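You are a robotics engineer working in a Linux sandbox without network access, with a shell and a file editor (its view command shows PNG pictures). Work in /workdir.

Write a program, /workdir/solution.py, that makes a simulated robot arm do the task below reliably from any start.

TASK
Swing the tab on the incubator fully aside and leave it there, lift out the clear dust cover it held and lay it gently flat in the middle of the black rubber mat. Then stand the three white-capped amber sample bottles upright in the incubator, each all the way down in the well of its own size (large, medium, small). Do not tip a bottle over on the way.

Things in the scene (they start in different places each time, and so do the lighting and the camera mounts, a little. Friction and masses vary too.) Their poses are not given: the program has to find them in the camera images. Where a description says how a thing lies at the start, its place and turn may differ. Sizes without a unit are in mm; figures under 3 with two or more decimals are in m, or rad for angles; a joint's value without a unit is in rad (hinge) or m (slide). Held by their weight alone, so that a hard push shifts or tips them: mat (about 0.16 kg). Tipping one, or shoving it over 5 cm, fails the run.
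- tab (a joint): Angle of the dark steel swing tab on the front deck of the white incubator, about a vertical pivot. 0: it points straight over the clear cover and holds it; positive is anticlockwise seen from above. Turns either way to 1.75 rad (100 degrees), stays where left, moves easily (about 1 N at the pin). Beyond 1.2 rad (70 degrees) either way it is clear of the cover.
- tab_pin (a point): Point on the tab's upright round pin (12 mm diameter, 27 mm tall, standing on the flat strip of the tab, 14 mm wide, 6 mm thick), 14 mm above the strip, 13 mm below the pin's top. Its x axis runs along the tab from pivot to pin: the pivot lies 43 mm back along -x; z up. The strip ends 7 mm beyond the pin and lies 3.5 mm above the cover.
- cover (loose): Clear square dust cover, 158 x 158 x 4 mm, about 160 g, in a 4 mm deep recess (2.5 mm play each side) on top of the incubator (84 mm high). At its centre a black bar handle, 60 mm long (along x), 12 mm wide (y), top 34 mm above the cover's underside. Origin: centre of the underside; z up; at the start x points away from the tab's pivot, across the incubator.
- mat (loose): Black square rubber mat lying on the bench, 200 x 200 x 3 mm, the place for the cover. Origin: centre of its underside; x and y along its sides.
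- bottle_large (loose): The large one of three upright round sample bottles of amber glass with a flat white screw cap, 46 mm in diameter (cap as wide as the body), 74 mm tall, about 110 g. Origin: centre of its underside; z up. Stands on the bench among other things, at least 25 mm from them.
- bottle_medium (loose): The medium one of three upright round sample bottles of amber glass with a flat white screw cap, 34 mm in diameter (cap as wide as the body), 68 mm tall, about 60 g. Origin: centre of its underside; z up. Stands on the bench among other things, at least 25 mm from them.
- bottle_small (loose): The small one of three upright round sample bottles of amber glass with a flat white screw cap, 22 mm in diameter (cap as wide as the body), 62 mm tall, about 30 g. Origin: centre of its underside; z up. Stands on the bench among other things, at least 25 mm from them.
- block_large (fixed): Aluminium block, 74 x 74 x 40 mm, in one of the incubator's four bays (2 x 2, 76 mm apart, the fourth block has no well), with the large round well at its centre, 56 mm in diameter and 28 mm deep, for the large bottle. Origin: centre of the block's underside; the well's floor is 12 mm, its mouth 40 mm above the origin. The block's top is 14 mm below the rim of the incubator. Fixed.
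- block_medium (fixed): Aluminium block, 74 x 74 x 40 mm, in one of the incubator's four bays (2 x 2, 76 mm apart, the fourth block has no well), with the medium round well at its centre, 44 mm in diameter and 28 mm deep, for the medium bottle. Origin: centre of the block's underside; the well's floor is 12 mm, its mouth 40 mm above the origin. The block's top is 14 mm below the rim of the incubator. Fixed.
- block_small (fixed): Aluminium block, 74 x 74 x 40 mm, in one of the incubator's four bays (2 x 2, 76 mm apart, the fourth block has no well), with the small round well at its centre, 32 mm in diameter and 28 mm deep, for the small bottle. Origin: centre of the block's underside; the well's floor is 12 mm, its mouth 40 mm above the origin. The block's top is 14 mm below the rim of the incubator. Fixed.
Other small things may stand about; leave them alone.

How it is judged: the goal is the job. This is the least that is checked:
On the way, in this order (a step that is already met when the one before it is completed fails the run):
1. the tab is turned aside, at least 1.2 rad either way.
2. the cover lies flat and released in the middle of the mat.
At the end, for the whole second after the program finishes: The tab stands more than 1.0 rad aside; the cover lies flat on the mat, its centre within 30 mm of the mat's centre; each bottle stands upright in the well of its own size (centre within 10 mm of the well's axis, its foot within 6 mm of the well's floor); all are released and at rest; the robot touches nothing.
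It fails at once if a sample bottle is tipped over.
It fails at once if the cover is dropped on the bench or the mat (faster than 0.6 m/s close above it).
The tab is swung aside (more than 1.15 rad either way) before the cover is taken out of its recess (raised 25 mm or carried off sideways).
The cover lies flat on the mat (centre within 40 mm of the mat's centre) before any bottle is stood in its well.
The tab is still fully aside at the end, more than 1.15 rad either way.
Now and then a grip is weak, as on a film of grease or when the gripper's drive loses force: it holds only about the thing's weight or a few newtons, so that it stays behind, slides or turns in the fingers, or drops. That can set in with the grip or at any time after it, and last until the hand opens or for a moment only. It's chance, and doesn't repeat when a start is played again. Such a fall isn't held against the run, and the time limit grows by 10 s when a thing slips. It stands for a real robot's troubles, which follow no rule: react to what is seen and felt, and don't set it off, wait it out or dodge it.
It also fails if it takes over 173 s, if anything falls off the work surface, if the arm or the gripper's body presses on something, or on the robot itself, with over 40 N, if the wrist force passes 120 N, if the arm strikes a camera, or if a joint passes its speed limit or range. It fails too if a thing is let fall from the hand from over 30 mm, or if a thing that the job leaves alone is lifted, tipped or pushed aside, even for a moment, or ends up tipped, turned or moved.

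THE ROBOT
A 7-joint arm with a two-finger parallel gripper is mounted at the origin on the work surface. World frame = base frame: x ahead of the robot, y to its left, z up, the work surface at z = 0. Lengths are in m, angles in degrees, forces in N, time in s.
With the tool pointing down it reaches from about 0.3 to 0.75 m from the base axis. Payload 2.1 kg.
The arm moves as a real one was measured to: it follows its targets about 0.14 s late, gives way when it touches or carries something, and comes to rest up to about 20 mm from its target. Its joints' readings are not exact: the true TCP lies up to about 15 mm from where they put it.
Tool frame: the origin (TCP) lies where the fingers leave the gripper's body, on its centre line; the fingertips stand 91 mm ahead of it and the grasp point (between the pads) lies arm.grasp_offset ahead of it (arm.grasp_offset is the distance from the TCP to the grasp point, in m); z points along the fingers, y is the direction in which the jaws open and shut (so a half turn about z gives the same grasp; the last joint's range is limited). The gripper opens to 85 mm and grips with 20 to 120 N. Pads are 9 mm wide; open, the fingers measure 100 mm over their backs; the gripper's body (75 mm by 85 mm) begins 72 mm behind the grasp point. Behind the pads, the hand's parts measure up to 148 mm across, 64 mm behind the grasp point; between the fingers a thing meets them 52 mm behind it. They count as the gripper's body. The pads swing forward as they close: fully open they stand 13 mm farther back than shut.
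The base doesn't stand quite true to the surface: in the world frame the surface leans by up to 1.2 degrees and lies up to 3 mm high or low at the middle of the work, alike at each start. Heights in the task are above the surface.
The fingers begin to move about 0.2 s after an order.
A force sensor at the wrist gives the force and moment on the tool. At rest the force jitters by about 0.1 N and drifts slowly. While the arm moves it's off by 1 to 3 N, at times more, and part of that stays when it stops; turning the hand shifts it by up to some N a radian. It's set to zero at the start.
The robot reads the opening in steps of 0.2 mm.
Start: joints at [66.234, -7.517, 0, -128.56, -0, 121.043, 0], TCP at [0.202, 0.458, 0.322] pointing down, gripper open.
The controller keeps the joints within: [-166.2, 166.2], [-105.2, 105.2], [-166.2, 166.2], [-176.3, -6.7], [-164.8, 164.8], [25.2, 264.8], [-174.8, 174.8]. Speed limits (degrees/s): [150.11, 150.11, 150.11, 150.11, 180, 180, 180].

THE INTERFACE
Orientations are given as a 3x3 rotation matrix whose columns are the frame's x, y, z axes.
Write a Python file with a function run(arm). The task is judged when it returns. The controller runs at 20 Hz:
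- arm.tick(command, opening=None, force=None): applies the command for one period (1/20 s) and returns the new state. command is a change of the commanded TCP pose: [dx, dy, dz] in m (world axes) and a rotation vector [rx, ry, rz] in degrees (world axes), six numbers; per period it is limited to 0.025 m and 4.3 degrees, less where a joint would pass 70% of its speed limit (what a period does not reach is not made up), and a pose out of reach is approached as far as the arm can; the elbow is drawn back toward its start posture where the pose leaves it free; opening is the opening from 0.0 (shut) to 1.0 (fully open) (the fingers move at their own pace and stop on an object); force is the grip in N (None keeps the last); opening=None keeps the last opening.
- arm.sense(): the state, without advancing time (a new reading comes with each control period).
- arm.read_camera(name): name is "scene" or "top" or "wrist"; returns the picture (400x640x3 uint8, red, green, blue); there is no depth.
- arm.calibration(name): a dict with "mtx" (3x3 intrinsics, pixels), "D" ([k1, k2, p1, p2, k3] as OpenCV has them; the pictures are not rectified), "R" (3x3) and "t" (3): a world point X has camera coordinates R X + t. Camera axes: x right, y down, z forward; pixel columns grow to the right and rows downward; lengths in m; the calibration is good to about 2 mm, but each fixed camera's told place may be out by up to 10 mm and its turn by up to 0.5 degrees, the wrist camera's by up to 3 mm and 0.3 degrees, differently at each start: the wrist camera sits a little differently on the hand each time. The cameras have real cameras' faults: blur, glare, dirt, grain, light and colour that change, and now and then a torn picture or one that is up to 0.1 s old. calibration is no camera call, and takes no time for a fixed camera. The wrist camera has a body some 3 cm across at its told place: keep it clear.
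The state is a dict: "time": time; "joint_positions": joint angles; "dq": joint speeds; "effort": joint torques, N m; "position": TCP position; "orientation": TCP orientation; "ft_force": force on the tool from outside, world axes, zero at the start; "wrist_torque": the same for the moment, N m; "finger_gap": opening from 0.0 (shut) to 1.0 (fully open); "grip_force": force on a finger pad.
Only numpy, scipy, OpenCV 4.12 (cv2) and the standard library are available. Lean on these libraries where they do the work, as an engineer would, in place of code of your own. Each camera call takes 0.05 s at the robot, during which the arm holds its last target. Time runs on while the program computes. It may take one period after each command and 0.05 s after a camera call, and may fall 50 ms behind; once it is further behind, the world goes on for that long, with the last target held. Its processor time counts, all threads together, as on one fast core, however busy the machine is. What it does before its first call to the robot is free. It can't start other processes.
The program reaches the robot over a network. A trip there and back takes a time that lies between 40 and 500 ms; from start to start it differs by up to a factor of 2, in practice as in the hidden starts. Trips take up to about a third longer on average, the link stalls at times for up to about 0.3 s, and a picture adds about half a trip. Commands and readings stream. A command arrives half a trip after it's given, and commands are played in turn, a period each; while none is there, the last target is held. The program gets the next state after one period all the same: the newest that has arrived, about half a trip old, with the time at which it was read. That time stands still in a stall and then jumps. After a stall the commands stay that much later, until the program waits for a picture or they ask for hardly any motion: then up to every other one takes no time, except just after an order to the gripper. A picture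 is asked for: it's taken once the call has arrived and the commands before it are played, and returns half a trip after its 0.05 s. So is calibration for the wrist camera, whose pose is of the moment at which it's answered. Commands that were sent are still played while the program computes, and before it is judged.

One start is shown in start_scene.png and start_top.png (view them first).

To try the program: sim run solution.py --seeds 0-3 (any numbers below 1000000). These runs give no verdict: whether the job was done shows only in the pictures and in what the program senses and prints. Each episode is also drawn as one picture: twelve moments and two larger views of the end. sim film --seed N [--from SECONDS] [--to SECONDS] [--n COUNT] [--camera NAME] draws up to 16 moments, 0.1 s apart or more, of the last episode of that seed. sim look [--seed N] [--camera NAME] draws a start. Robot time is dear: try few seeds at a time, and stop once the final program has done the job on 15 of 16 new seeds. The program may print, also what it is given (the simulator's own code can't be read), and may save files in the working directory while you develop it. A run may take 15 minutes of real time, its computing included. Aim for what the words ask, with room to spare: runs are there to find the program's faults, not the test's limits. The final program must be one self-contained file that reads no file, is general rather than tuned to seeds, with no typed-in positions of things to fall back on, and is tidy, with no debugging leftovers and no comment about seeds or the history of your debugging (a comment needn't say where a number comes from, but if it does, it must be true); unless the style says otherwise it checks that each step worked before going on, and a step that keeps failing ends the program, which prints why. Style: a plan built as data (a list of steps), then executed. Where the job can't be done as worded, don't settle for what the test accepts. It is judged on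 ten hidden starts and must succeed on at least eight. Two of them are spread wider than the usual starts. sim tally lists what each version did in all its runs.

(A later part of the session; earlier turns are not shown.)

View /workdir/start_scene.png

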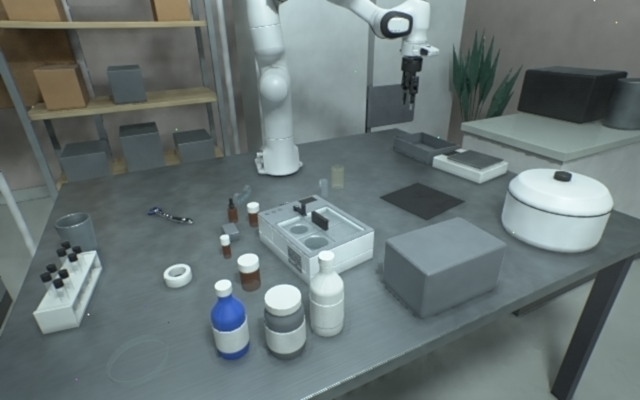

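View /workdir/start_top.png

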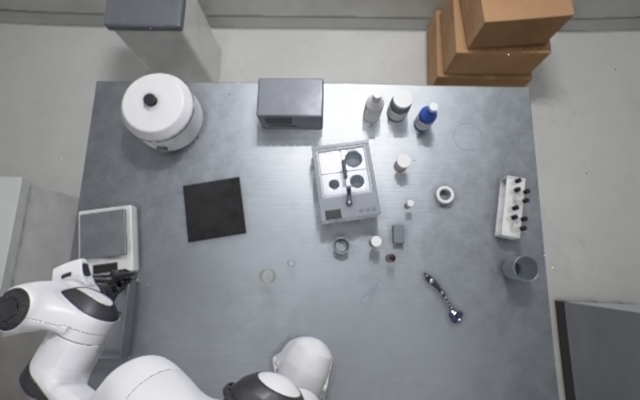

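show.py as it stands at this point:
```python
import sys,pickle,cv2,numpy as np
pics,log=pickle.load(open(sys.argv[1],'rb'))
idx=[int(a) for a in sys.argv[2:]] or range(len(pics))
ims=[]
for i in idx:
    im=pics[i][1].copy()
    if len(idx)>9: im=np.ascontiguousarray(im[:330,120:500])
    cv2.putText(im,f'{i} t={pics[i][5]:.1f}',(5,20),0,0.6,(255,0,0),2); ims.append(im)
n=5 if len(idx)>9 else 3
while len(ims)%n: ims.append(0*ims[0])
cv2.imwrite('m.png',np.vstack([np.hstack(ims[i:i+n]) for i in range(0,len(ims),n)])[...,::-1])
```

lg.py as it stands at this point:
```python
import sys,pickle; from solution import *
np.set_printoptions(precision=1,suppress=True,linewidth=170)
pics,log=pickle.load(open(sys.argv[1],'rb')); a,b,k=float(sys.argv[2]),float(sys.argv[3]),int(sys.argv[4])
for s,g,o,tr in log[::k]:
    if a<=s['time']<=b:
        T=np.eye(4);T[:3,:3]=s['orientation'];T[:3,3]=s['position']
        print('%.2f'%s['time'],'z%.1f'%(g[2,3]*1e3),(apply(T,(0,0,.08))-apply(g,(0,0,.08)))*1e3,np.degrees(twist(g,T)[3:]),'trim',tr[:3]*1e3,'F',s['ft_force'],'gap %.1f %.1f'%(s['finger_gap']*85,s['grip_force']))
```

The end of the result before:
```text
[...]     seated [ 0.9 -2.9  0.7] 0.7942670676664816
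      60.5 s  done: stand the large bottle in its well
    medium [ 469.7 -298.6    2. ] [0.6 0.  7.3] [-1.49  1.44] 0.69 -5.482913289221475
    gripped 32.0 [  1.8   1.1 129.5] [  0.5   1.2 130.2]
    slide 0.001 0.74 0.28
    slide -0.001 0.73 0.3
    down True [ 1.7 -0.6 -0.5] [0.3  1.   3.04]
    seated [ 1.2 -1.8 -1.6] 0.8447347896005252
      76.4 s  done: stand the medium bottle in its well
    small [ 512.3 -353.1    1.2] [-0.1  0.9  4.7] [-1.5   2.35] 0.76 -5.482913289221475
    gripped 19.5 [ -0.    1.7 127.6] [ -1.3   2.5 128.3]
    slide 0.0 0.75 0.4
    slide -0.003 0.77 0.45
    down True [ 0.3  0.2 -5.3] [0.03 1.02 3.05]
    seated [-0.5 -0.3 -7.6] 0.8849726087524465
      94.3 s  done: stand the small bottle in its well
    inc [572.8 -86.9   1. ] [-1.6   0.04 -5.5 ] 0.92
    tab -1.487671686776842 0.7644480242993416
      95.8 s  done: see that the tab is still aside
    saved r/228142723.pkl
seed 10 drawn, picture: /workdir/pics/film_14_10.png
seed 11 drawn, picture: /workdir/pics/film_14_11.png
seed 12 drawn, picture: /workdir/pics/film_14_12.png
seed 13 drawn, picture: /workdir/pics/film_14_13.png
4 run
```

```bash
cd /workdir; python show.py r/228221742.pkl 10 11 12 13 16 17; python lg.py r/228148985.pkl 78 93 4 | cut -c1-120;python lg.py r/228142723.pkl 45 52 4 | cut -c1-120
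```

View /workdir/m.png

```text
78.18 z164.8 [-2.1  1.4 -8.2] [-0.7  1.2 -0.1] trim [0. 0. 0.] F [ 0.3 -0.5 -2. ] gap 44.1 0.0
78.38 z164.8 [-1.7  0.2 -8.1] [-0.6  0.9 -0.2] trim [0. 0. 0.] F [ 0.5  0.4 -0. ] gap 44.1 0.0
78.58 z164.8 [-0.8  0.1 -7.5] [-0.5  0.7 -0.3] trim [0. 0. 0.] F [0.4 0.6 0. ] gap 44.1 0.0
78.76 z164.8 [-0.2  0.8 -7.7] [-0.4  0.6 -0.3] trim [0. 0. 0.] F [0.5 0.3 0.1] gap 44.1 0.0
79.22 z162.8 [-0.5 -0.8 -5.8] [-0.1  0.3 -0.4] trim [0. 0. 0.] F [ 0.7  0.1 -0.1] gap 44.1 0.0
79.44 z161.4 [ 0.1 -1.2 -4.5] [-0.   0.2 -0.2] trim [0. 0. 0.] F [0.1 0.1 0. ] gap 44.1 0.0
79.64 z161.4 [ 2.7  1.1 -4.7] [ 0.1 -0.   0. ] trim [0. 0. 0.] F [ 0.3  0.2 -0.1] gap 44.1 0.0
79.84 z161.4 [ 3.1  1.4 -4.9] [ 0.2 -0.1 -0. ] trim [-0.1 -0.3  0. ] F [ 0.3  0.5 -0.2] gap 44.1 0.0
80.04 z161.4 [ 3.1  1.4 -4.9] [ 0.3 -0.2 -0.1] trim [-0.1 -0.3  0. ] F [ 0.3  0.7 -0.1] gap 44.1 0.0
80.22 z161.4 [ 3.5  1.2 -4.1] [ 0.4 -0.4 -0.1] trim [-0.1 -0.3  0. ] F [0.2 0.1 0.3] gap 44.1 0.0
80.42 z161.4 [ 3.9  1.4 -3.7] [ 0.5 -0.5 -0.2] trim [-4.5 -1.4 -1.8] F [ 0.5  0.1 -0. ] gap 44.1 0.0
80.62 z161.4 [ 3.7  1.5 -3.7] [ 0.6 -0.6 -0.2] trim [-4.5 -1.4 -1.8] F [0.8 0.5 0.6] gap 44.1 0.0
80.83 z161.4 [-0.1  0.4 -2.5] [ 0.7 -0.8 -0.6] trim [-4.5 -1.4 -1.8] F [ 0.6 -0.   0.4] gap 44.1 0.0
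81.04 z161.4 [-0.4  1.  -1.7] [ 0.8 -0.9 -0.7] trim [-4.5 -1.4 -1.8] F [ 0.1  0.4 -0.1] gap 44.1 0.0
81.23 z161.4 [ 0.2  1.8 -1.8] [ 0.8 -0.9 -0.6] trim [-4.5 -1.4 -1.8] F [ 0.7  0.  -0.2] gap 44.1 0.0
81.42 z153.8 [0.2 1.9 5.7] [ 0.9 -1.  -0.6] trim [-4.5 -1.4 -1.8] F [ 0.8  0.4 -0. ] gap 44.1 0.0
81.62 z143.7 [-0.5  2.2 14.6] [ 0.9 -0.9 -0.5] trim [-4.5 -1.4 -1.8] F [ 0.6  0.6 -0. ] gap 44.1 0.0
81.84 z133.6 [-1.   2.5 15.5] [ 0.9 -0.9 -0.5] trim [-4.5 -1.4 -1.8] F [ 0.1 -0.7  0.4] gap 44.1 0.0
82.03 z128.6 [-1.2  2.6  9.9] [ 0.9 -0.8 -0.5] trim [-4.5 -1.4 -1.8] F [ 1.1 -0.7  0.6] gap 44.1 0.0
82.24 z128.6 [-1.5  2.7 -0.5] [ 0.9 -0.7 -0.5] trim [-4.5 -1.4 -1.8] F [-0.   0.1 -0.4] gap 44.1 0.0
82.44 z128.6 [-1.6  2.7 -2.2] [ 0.9 -0.7 -0.5] trim [-4.5 -1.4 -1.8] F [0.2 0.6 0.3] gap 44.1 0.0
82.63 z128.6 [-1.6  2.7 -2.2] [ 0.9 -0.7 -0.4] trim [-1.  -1.3  0. ] F [0.2 0.  0.3] gap 44.1 0.0
82.84 z128.6 [ 0.8  2.9 -1.2] [ 0.9 -1.  -0.3] trim [-1.  -1.3  0. ] F [0.4 0.4 0.3] gap 44.1 0.0
83.03 z128.6 [ 1.4  2.9 -0.9] [ 1.  -1.  -0.3] trim [-1.  -1.3  0. ] F [0.2 0.6 0.2] gap 44.1 0.0
83.24 z128.6 [ 1.4  2.8 -0.9] [ 1.  -1.1 -0.3] trim [-3.3 -3.  -0.3] F [0.4 0.3 0. ] gap 44.1 0.0
83.41 z128.6 [ 1.   1.1 -0.1] [ 1.  -1.2 -0.5] trim [-3.3 -3.  -0.3] F [0.4 0.5 0.1] gap 44.1 0.0
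83.62 z128.6 [ 0.5 -0.3  0.5] [ 1.  -1.3 -0.7] trim [-3.3 -3.  -0.3] F [0.2 0.2 0.1] gap 44.1 0.0
83.84 z128.6 [1.  0.2 0.5] [ 1.1 -1.3 -0.7] trim [-3.3 -3.  -0.3] F [ 0.   0.4 -0.2] gap 44.1 0.0
84.04 z128.6 [1.2 0.3 0.5] [ 1.1 -1.3 -0.6] trim [-3.3 -3.  -0.3] F [ 0.3  0.2 -0.3] gap 38.2 0.0
84.24 z128.6 [ 1.9 -0.3  1.3] [ 1.1 -1.4 -0.6] trim [-3.3 -3.  -0.3] F [ 0.1 -0.  -0.1] gap 19.5 50.4
84.44 z132.6 [ 1.7 -0.  -3.1] [ 1.1 -1.4 -0.7] trim [-3.3 -3.  -0.3] F [0.3 0.5 0.7] gap 19.5 50.7
84.62 z142.0 [  1.7   0.  -12.4] [ 1.2 -1.4 -0.7] trim [-3.3 -3.  -0.3] F [ 0.3  0.2 -0.6] gap 19.5 50.6
84.84 z143.6 [ 1.5  0.6 -9. ] [ 1.3 -1.3 -0.7] trim [-3.3 -3.  -0.3] F [ 0.7  0.4 -1. ] gap 19.5 50.6
85.03 z143.6 [ 2.   0.4 -1.7] [ 1.3 -1.4 -0.6] trim [-3.3 -3.  -0.3] F [ 0.  -0.2  0.5] gap 19.5 50.6
85.23 z143.6 [2.2 0.3 0.3] [ 1.3 -1.5 -0.7] trim [-3.3 -3.  -0.3] F [ 0.3  0.4 -0.7] gap 19.5 50.6
85.67 z168.1 [  2.2   0.4 -24.3] [ 1.3 -1.5 -0.7] trim [-3.3 -3.  -0.3] F [ 0.3  0.1 -0.5] gap 19.5 50.6
85.86 z220.5 [  2.    1.1 -68.9] [ 1.6 -1.3 -0.6] trim [-3.3 -3.  -0.3] F [ 0.7 -0.5 -1.8] gap 19.5 50.6
86.06 z268.8 [  4.1  -0.6 -74.6] [ 1.9 -1.3 -0.3] trim [-3.3 -3.  -0.3] F [ 0.7  2.7 -0.4] gap 19.5 50.6
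86.27 z283.1 [ -7.7  -9.5 -26. ] [ 1.7 -1.8  0. ] trim [-2.4 -2.2 -0.2] F [0.7 0.7 0.9] gap 19.5 50.6
86.46 z283.1 [-31.5 -25.3   6.1] [ 1.3 -2.1  0.3] trim [-1.2 -1.1 -0.1] F [-1.4  0.5  2.1] gap 19.5 50.6
86.66 z283.1 [-48.7 -40.8   3.9] [ 1.3 -1.5  0.3] trim [-0.4 -0.4 -0. ] F [-2.2 -2.  -0. ] gap 19.5 50.6
86.87 z283.2 [-52.8 -52.6  -0.5] [ 1.1 -1.   0.5] trim [-0.1 -0.1 -0. ] F [ 0.5 -1.1 -3.5] gap 19.5 50.6
87.06 z283.2 [-53.2 -68.5  -0.7] [ 0.8 -1.2  0.6] trim [-0. -0. -0.] F [ 0.8 -3.6  0. ] gap 19.5 50.6
87.27 z283.2 [-47.4 -74.1  -1. ] [ 0.6 -1.3  0.6] trim [-0. -0. -0.] F [ 1.5 -0.5  1.6] gap 19.5 50.6
87.46 z283.2 [-43.9 -75.9   1.3] [ 0.4 -1.6  0.6] trim [-0. -0. -0.] F [1.7 0.3 0.3] gap 19.5 50.6
87.67 z283.2 [-34.5 -68.2   4. ] [ 0.4 -1.7  0.7] trim [-0. -0. -0.] F [ 1.   2.1 -0.5] gap 19.5 50.6
87.84 z283.2 [-26.2 -63.7   3.5] [ 0.6 -1.4  0.7] trim [-0. -0. -0.] F [-0.7  2.  -1.3] gap 19.5 50.6
88.07 z275.4 [ -8.9 -37.7   7.6] [ 1.1 -0.8  0.8] trim [-0. -0. -0.] F [ 1.4  1.1 -0.3] gap 19.5 50.6
88.20 z241.8 [ -3.8 -19.   38.5] [ 1.2 -0.4  0.8] trim [-0. -0. -0.] F [1.3 0.9 0.9] gap 19.5 50.6
88.47 z230.2 [-1.7  6.3 30.2] [ 1.2 -0.1  0.8] trim [-0. -0. -0.] F [0.7 1.  0.8] gap 19.5 50.6
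88.67 z230.2 [-1.2  3.8  2.3] [1.3 0.1 0.5] trim [-0. -0. -0.] F [ 0.6 -0.2 -1.6] gap 19.5 50.6
88.87 z230.2 [-0.9  0.9 -6.1] [1.1 0.3 0.3] trim [-0. -0. -0.] F [ 0.3  0.2 -0. ] gap 19.5 50.6
89.05 z230.2 [-0.4  1.1 -6.3] [0.9 0.2 0.3] trim [-0. -0. -0.] F [ 0.1  0.5 -0.3] gap 19.5 50.6
89.53 z219.9 [-0.3  0.   3.4] [0.4 0.2 0.4] trim [-0. -0. -0.] F [ 0.3  0.3 -0.5] gap 19.5 50.6
89.75 z206.2 [ 0.3 -0.7 16.4] [0.3 0.  0.4] trim [-0. -0. -0.] F [0.4 0.1 0.4] gap 19.5 50.6
89.94 z206.2 [-0.4 -1.2  6.1] [ 0.1 -0.1  0.4] trim [-0. -0. -0.] F [ 1.   0.5 -0.8] gap 19.5 50.6
90.15 z206.2 [-0.8 -1.5 -2.4] [-0.   0.1  0.4] trim [-0. -0. -0.] F [ 0.1  0.  -0.6] gap 19.5 50.6
90.35 z203.2 [-0.6 -2.1  0.4] [-0.2  0.1  0.4] trim [-0. -0. -0.] F [ 0.1  0.4 -0.4] gap 19.5 50.6
90.54 z197.2 [-0.4 -2.6  6.2] [-0.4  0.   0.4] trim [-0. -0. -0.] F [0.2 0.1 0.2] gap 19.5 50.6
90.75 z191.2 [-0.3 -3.1  9.5] [-0.6 -0.   0.4] trim [-0. -0. -0.] F [0.  0.2 0.3] gap 19.5 50.6
90.95 z185.2 [-0.5 -3.3  8.9] [-0.6 -0.   0.4] trim [-0. -0. -0.] F [-0.4 -0.2 -0.9] gap 19.5 50.6
91.15 z179.2 [-0.3 -3.1  8.4] [-0.6 -0.   0.4] trim [-0. -0. -0.] F [ 0.3 -0.4  0. ] gap 19.5 50.7
91.34 z173.2 [-0.3 -3.1  8.5] [-0.6 -0.   0.3] trim [-0. -0. -0.] F [ 0.4  0.3 -0.1] gap 19.5 50.7
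91.54 z167.2 [-0.3 -3.1  8.6] [-0.6 -0.   0.2] trim [-0. -0. -0.] F [-0.   0.2 -0. ] gap 19.5 50.7
91.74 z161.2 [-0.4 -3.   8.7] [-0.6 -0.   0.2] trim [-0. -0. -0.] F [ 0.2  0.1 -1. ] gap 19.5 50.7
91.95 z158.2 [ 0.4 -2.9  7.9] [-0.6 -0.2  0.1] trim [-0. -0. -0.] F [0.3 0.  2.3] gap 19.5 50.9
92.13 z165.1 [ 0.8 -2.8  1. ] [-0.6 -0.3  0.1] trim [-0. -0. -0.] F [-0.2  0.1  3.6] gap 19.5 51.0
92.34 z165.1 [ 0.9 -2.8  1. ] [-0.6 -0.3  0. ] trim [-0. -0. -0.] F [-0.2  0.1  3.2] gap 19.5 50.9
92.54 z165.1 [ 0.9 -2.8  1. ] [-0.6 -0.3 -0.1] trim [-0. -0. -0.] F [-0.1 -0.1  2.8] gap 19.5 50.9
92.73 z165.1 [ 0.9 -2.8  1. ] [-0.7 -0.3 -0.1] trim [-0. -0. -0.] F [ 0.1 -0.   2.9] gap 19.5 50.9
92.95 z165.1 [ 0.9 -2.9  1. ] [-0.7 -0.3 -0.2] trim [-0. -0. -0.] F [ 0.5 -0.  -0.4] gap 35.0 0.0
45.08 z230.6 [-13.2  -4.   65.2] [ 0.8 -0.6 -4. ] trim [-0.  0.  0.] F [4.3 1.7 0.2] gap 68.1 0.0
45.27 z186.7 [ 1.1  7.3 73.7] [ 0.7 -0.6 -1.4] trim [-0.  0.  0.] F [ 1.5  0.9 -0.1] gap 68.1 0.0
45.47 z180.6 [ 3.2  5.9 24.8] [ 0.8 -0.5 -1. ] trim [-0.  0.  0.] F [ 1.6  1.8 -0.3] gap 68.1 0.0
45.68 z180.6 [ 2.2  5.8 -9.2] [ 0.9 -0.1 -0.9] trim [-0.  0.  0.] F [ 1.1  0.5 -0.9] gap 68.1 0.0
45.88 z180.6 [ 2.9  5.4 -8.3] [ 0.9 -0.3 -0.9] trim [-0.  0.  0.] F [ 1.   0.3 -0.1] gap 68.1 0.0
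46.08 z180.6 [ 3.3  5.  -6.8] [ 0.8 -0.4 -0.8] trim [-0.  0.  0.] F [ 1.1  0.7 -0.1] gap 68.1 0.0
46.56 z178.1 [ 5.6  3.9 -4.3] [ 0.8 -0.4 -0.8] trim [-0.  0.  0.] F [1.2 0.6 0.1] gap 68.1 0.0
46.76 z176.3 [ 6.9  3.4 -0.6] [ 0.7 -0.4 -0.8] trim [-0.  0.  0.] F [1.3 0.6 0.6] gap 68.1 0.0
46.95 z176.3 [3.6 3.8 0. ] [ 0.7 -0.4 -0.8] trim [-0.  0.  0.] F [ 0.8  0.5 -0.2] gap 68.1 0.0
47.15 z176.3 [ 1.9  4.2 -0.4] [ 0.7 -0.3 -0.8] trim [-0.  0.  0.] F [ 1.   0.2 -0. ] gap 68.1 0.0
47.34 z176.3 [ 1.7  4.1 -0.7] [ 0.7 -0.3 -0.8] trim [-0.5 -0.9  0. ] F [ 0.7  0.4 -0. ] gap 68.1 0.0
47.54 z176.3 [ 1.5  3.5 -0.7] [ 0.6 -0.3 -0.8] trim [-0.5 -0.9  0. ] F [0.9 0.9 0.1] gap 68.1 0.0
47.76 z176.3 [ 0.9  2.3 -0.7] [ 0.6 -0.3 -0.9] trim [-0.5 -0.9  0. ] F [0.7 0.1 0.1] gap 68.1 0.0
47.96 z168.8 [0.9 2.2 6.8] [ 0.6 -0.3 -0.9] trim [-0.5 -0.9  0. ] F [0.9 0.3 0.1] gap 68.1 0.0
48.15 z158.7 [ 0.9  2.2 15.7] [ 0.5 -0.4 -0.9] trim [-0.5 -0.9  0. ] F [1.3 0.4 0.2] gap 68.1 0.0
48.34 z148.7 [ 0.6  2.3 17.7] [ 0.5 -0.4 -0.9] trim [-0.5 -0.9  0. ] F [ 1.2  0.5 -0.1] gap 68.1 0.0
48.52 z138.7 [ 0.4  2.3 17. ] [ 0.6 -0.3 -0.9] trim [-0.5 -0.9  0. ] F [ 1.1 -0.1 -0.2] gap 68.1 0.0
48.74 z138.7 [0.5 2.2 5.4] [ 0.6 -0.3 -1. ] trim [-0.5 -0.9  0. ] F [ 1.  -0.1  0.6] gap 68.1 0.0
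48.96 z138.7 [ 0.4  2.2 -1. ] [ 0.6 -0.3 -1. ] trim [-0.5 -0.9  0. ] F [ 1.   1.  -0.2] gap 68.1 0.0
49.16 z138.7 [ 0.5  2.1 -1. ] [ 0.6 -0.3 -1. ] trim [-0.4 -0.8  0. ] F [0.5 0.4 0.2] gap 68.1 0.0
49.36 z138.7 [ 0.5  2.  -1. ] [ 0.6 -0.3 -1. ] trim [-0.4 -0.8  0. ] F [0.8 0.7 0.2] gap 68.1 0.0
49.56 z138.7 [ 0.4  1.8 -1. ] [ 0.6 -0.3 -1. ] trim [-0.4 -0.8  0. ] F [0.8 0.6 0.2] gap 68.1 0.0
49.75 z138.7 [ 0.4  1.8 -1. ] [ 0.6 -0.3 -1. ] trim [-0.4 -0.8  0. ] F [0.6 0.7 0.2] gap 68.1 0.0
49.96 z138.7 [ 0.4  1.8 -1. ] [ 0.6 -0.3 -1. ] trim [-0.4 -0.8  0. ] F [0.7 0.6 0.1] gap 62.1 0.0
50.15 z138.7 [1.8 0.9 1.1] [ 0.5 -0.5 -1. ] trim [-0.4 -0.8  0. ] F [ 1.  1. -1.] gap 44.1 53.9
50.32 z142.8 [ 1.4  1.  -4.3] [ 0.5 -0.4 -1. ] trim [-0.4 -0.8  0. ] F [1.9 0.9 1.6] gap 44.1 54.1
50.55 z152.1 [  1.4   1.  -13.6] [ 0.5 -0.4 -1. ] trim [-0.4 -0.8  0. ] F [ 0.7  0.6 -0.4] gap 44.1 54.1
50.75 z153.7 [  0.7   1.3 -14.2] [ 0.6 -0.3 -1. ] trim [-0.4 -0.8  0. ] F [ 1.   0.9 -1.8] gap 44.1 53.9
50.96 z153.7 [ 0.9  1.2 -6.7] [ 0.6 -0.2 -1. ] trim [-0.4 -0.8  0. ] F [ 0.5  0.7 -1.6] gap 44.1 53.9
51.14 z153.7 [ 1.1  1.1 -2.7] [ 0.5 -0.3 -1. ] trim [-0.4 -0.8  0. ] F [ 0.7  0.9 -1.4] gap 44.1 54.0
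51.62 z160.6 [ 0.9  1.2 -9.6] [ 0.6 -0.3 -1. ] trim [-0.4 -0.8  0. ] F [ 0.6  0.8 -1.4] gap 44.1 54.0
51.83 z203.2 [  0.7   1.2 -50.9] [ 0.6 -0.2 -1. ] trim [-0.4 -0.8  0. ] F [ 0.4  0.1 -2. ] gap 44.1 53.9
```

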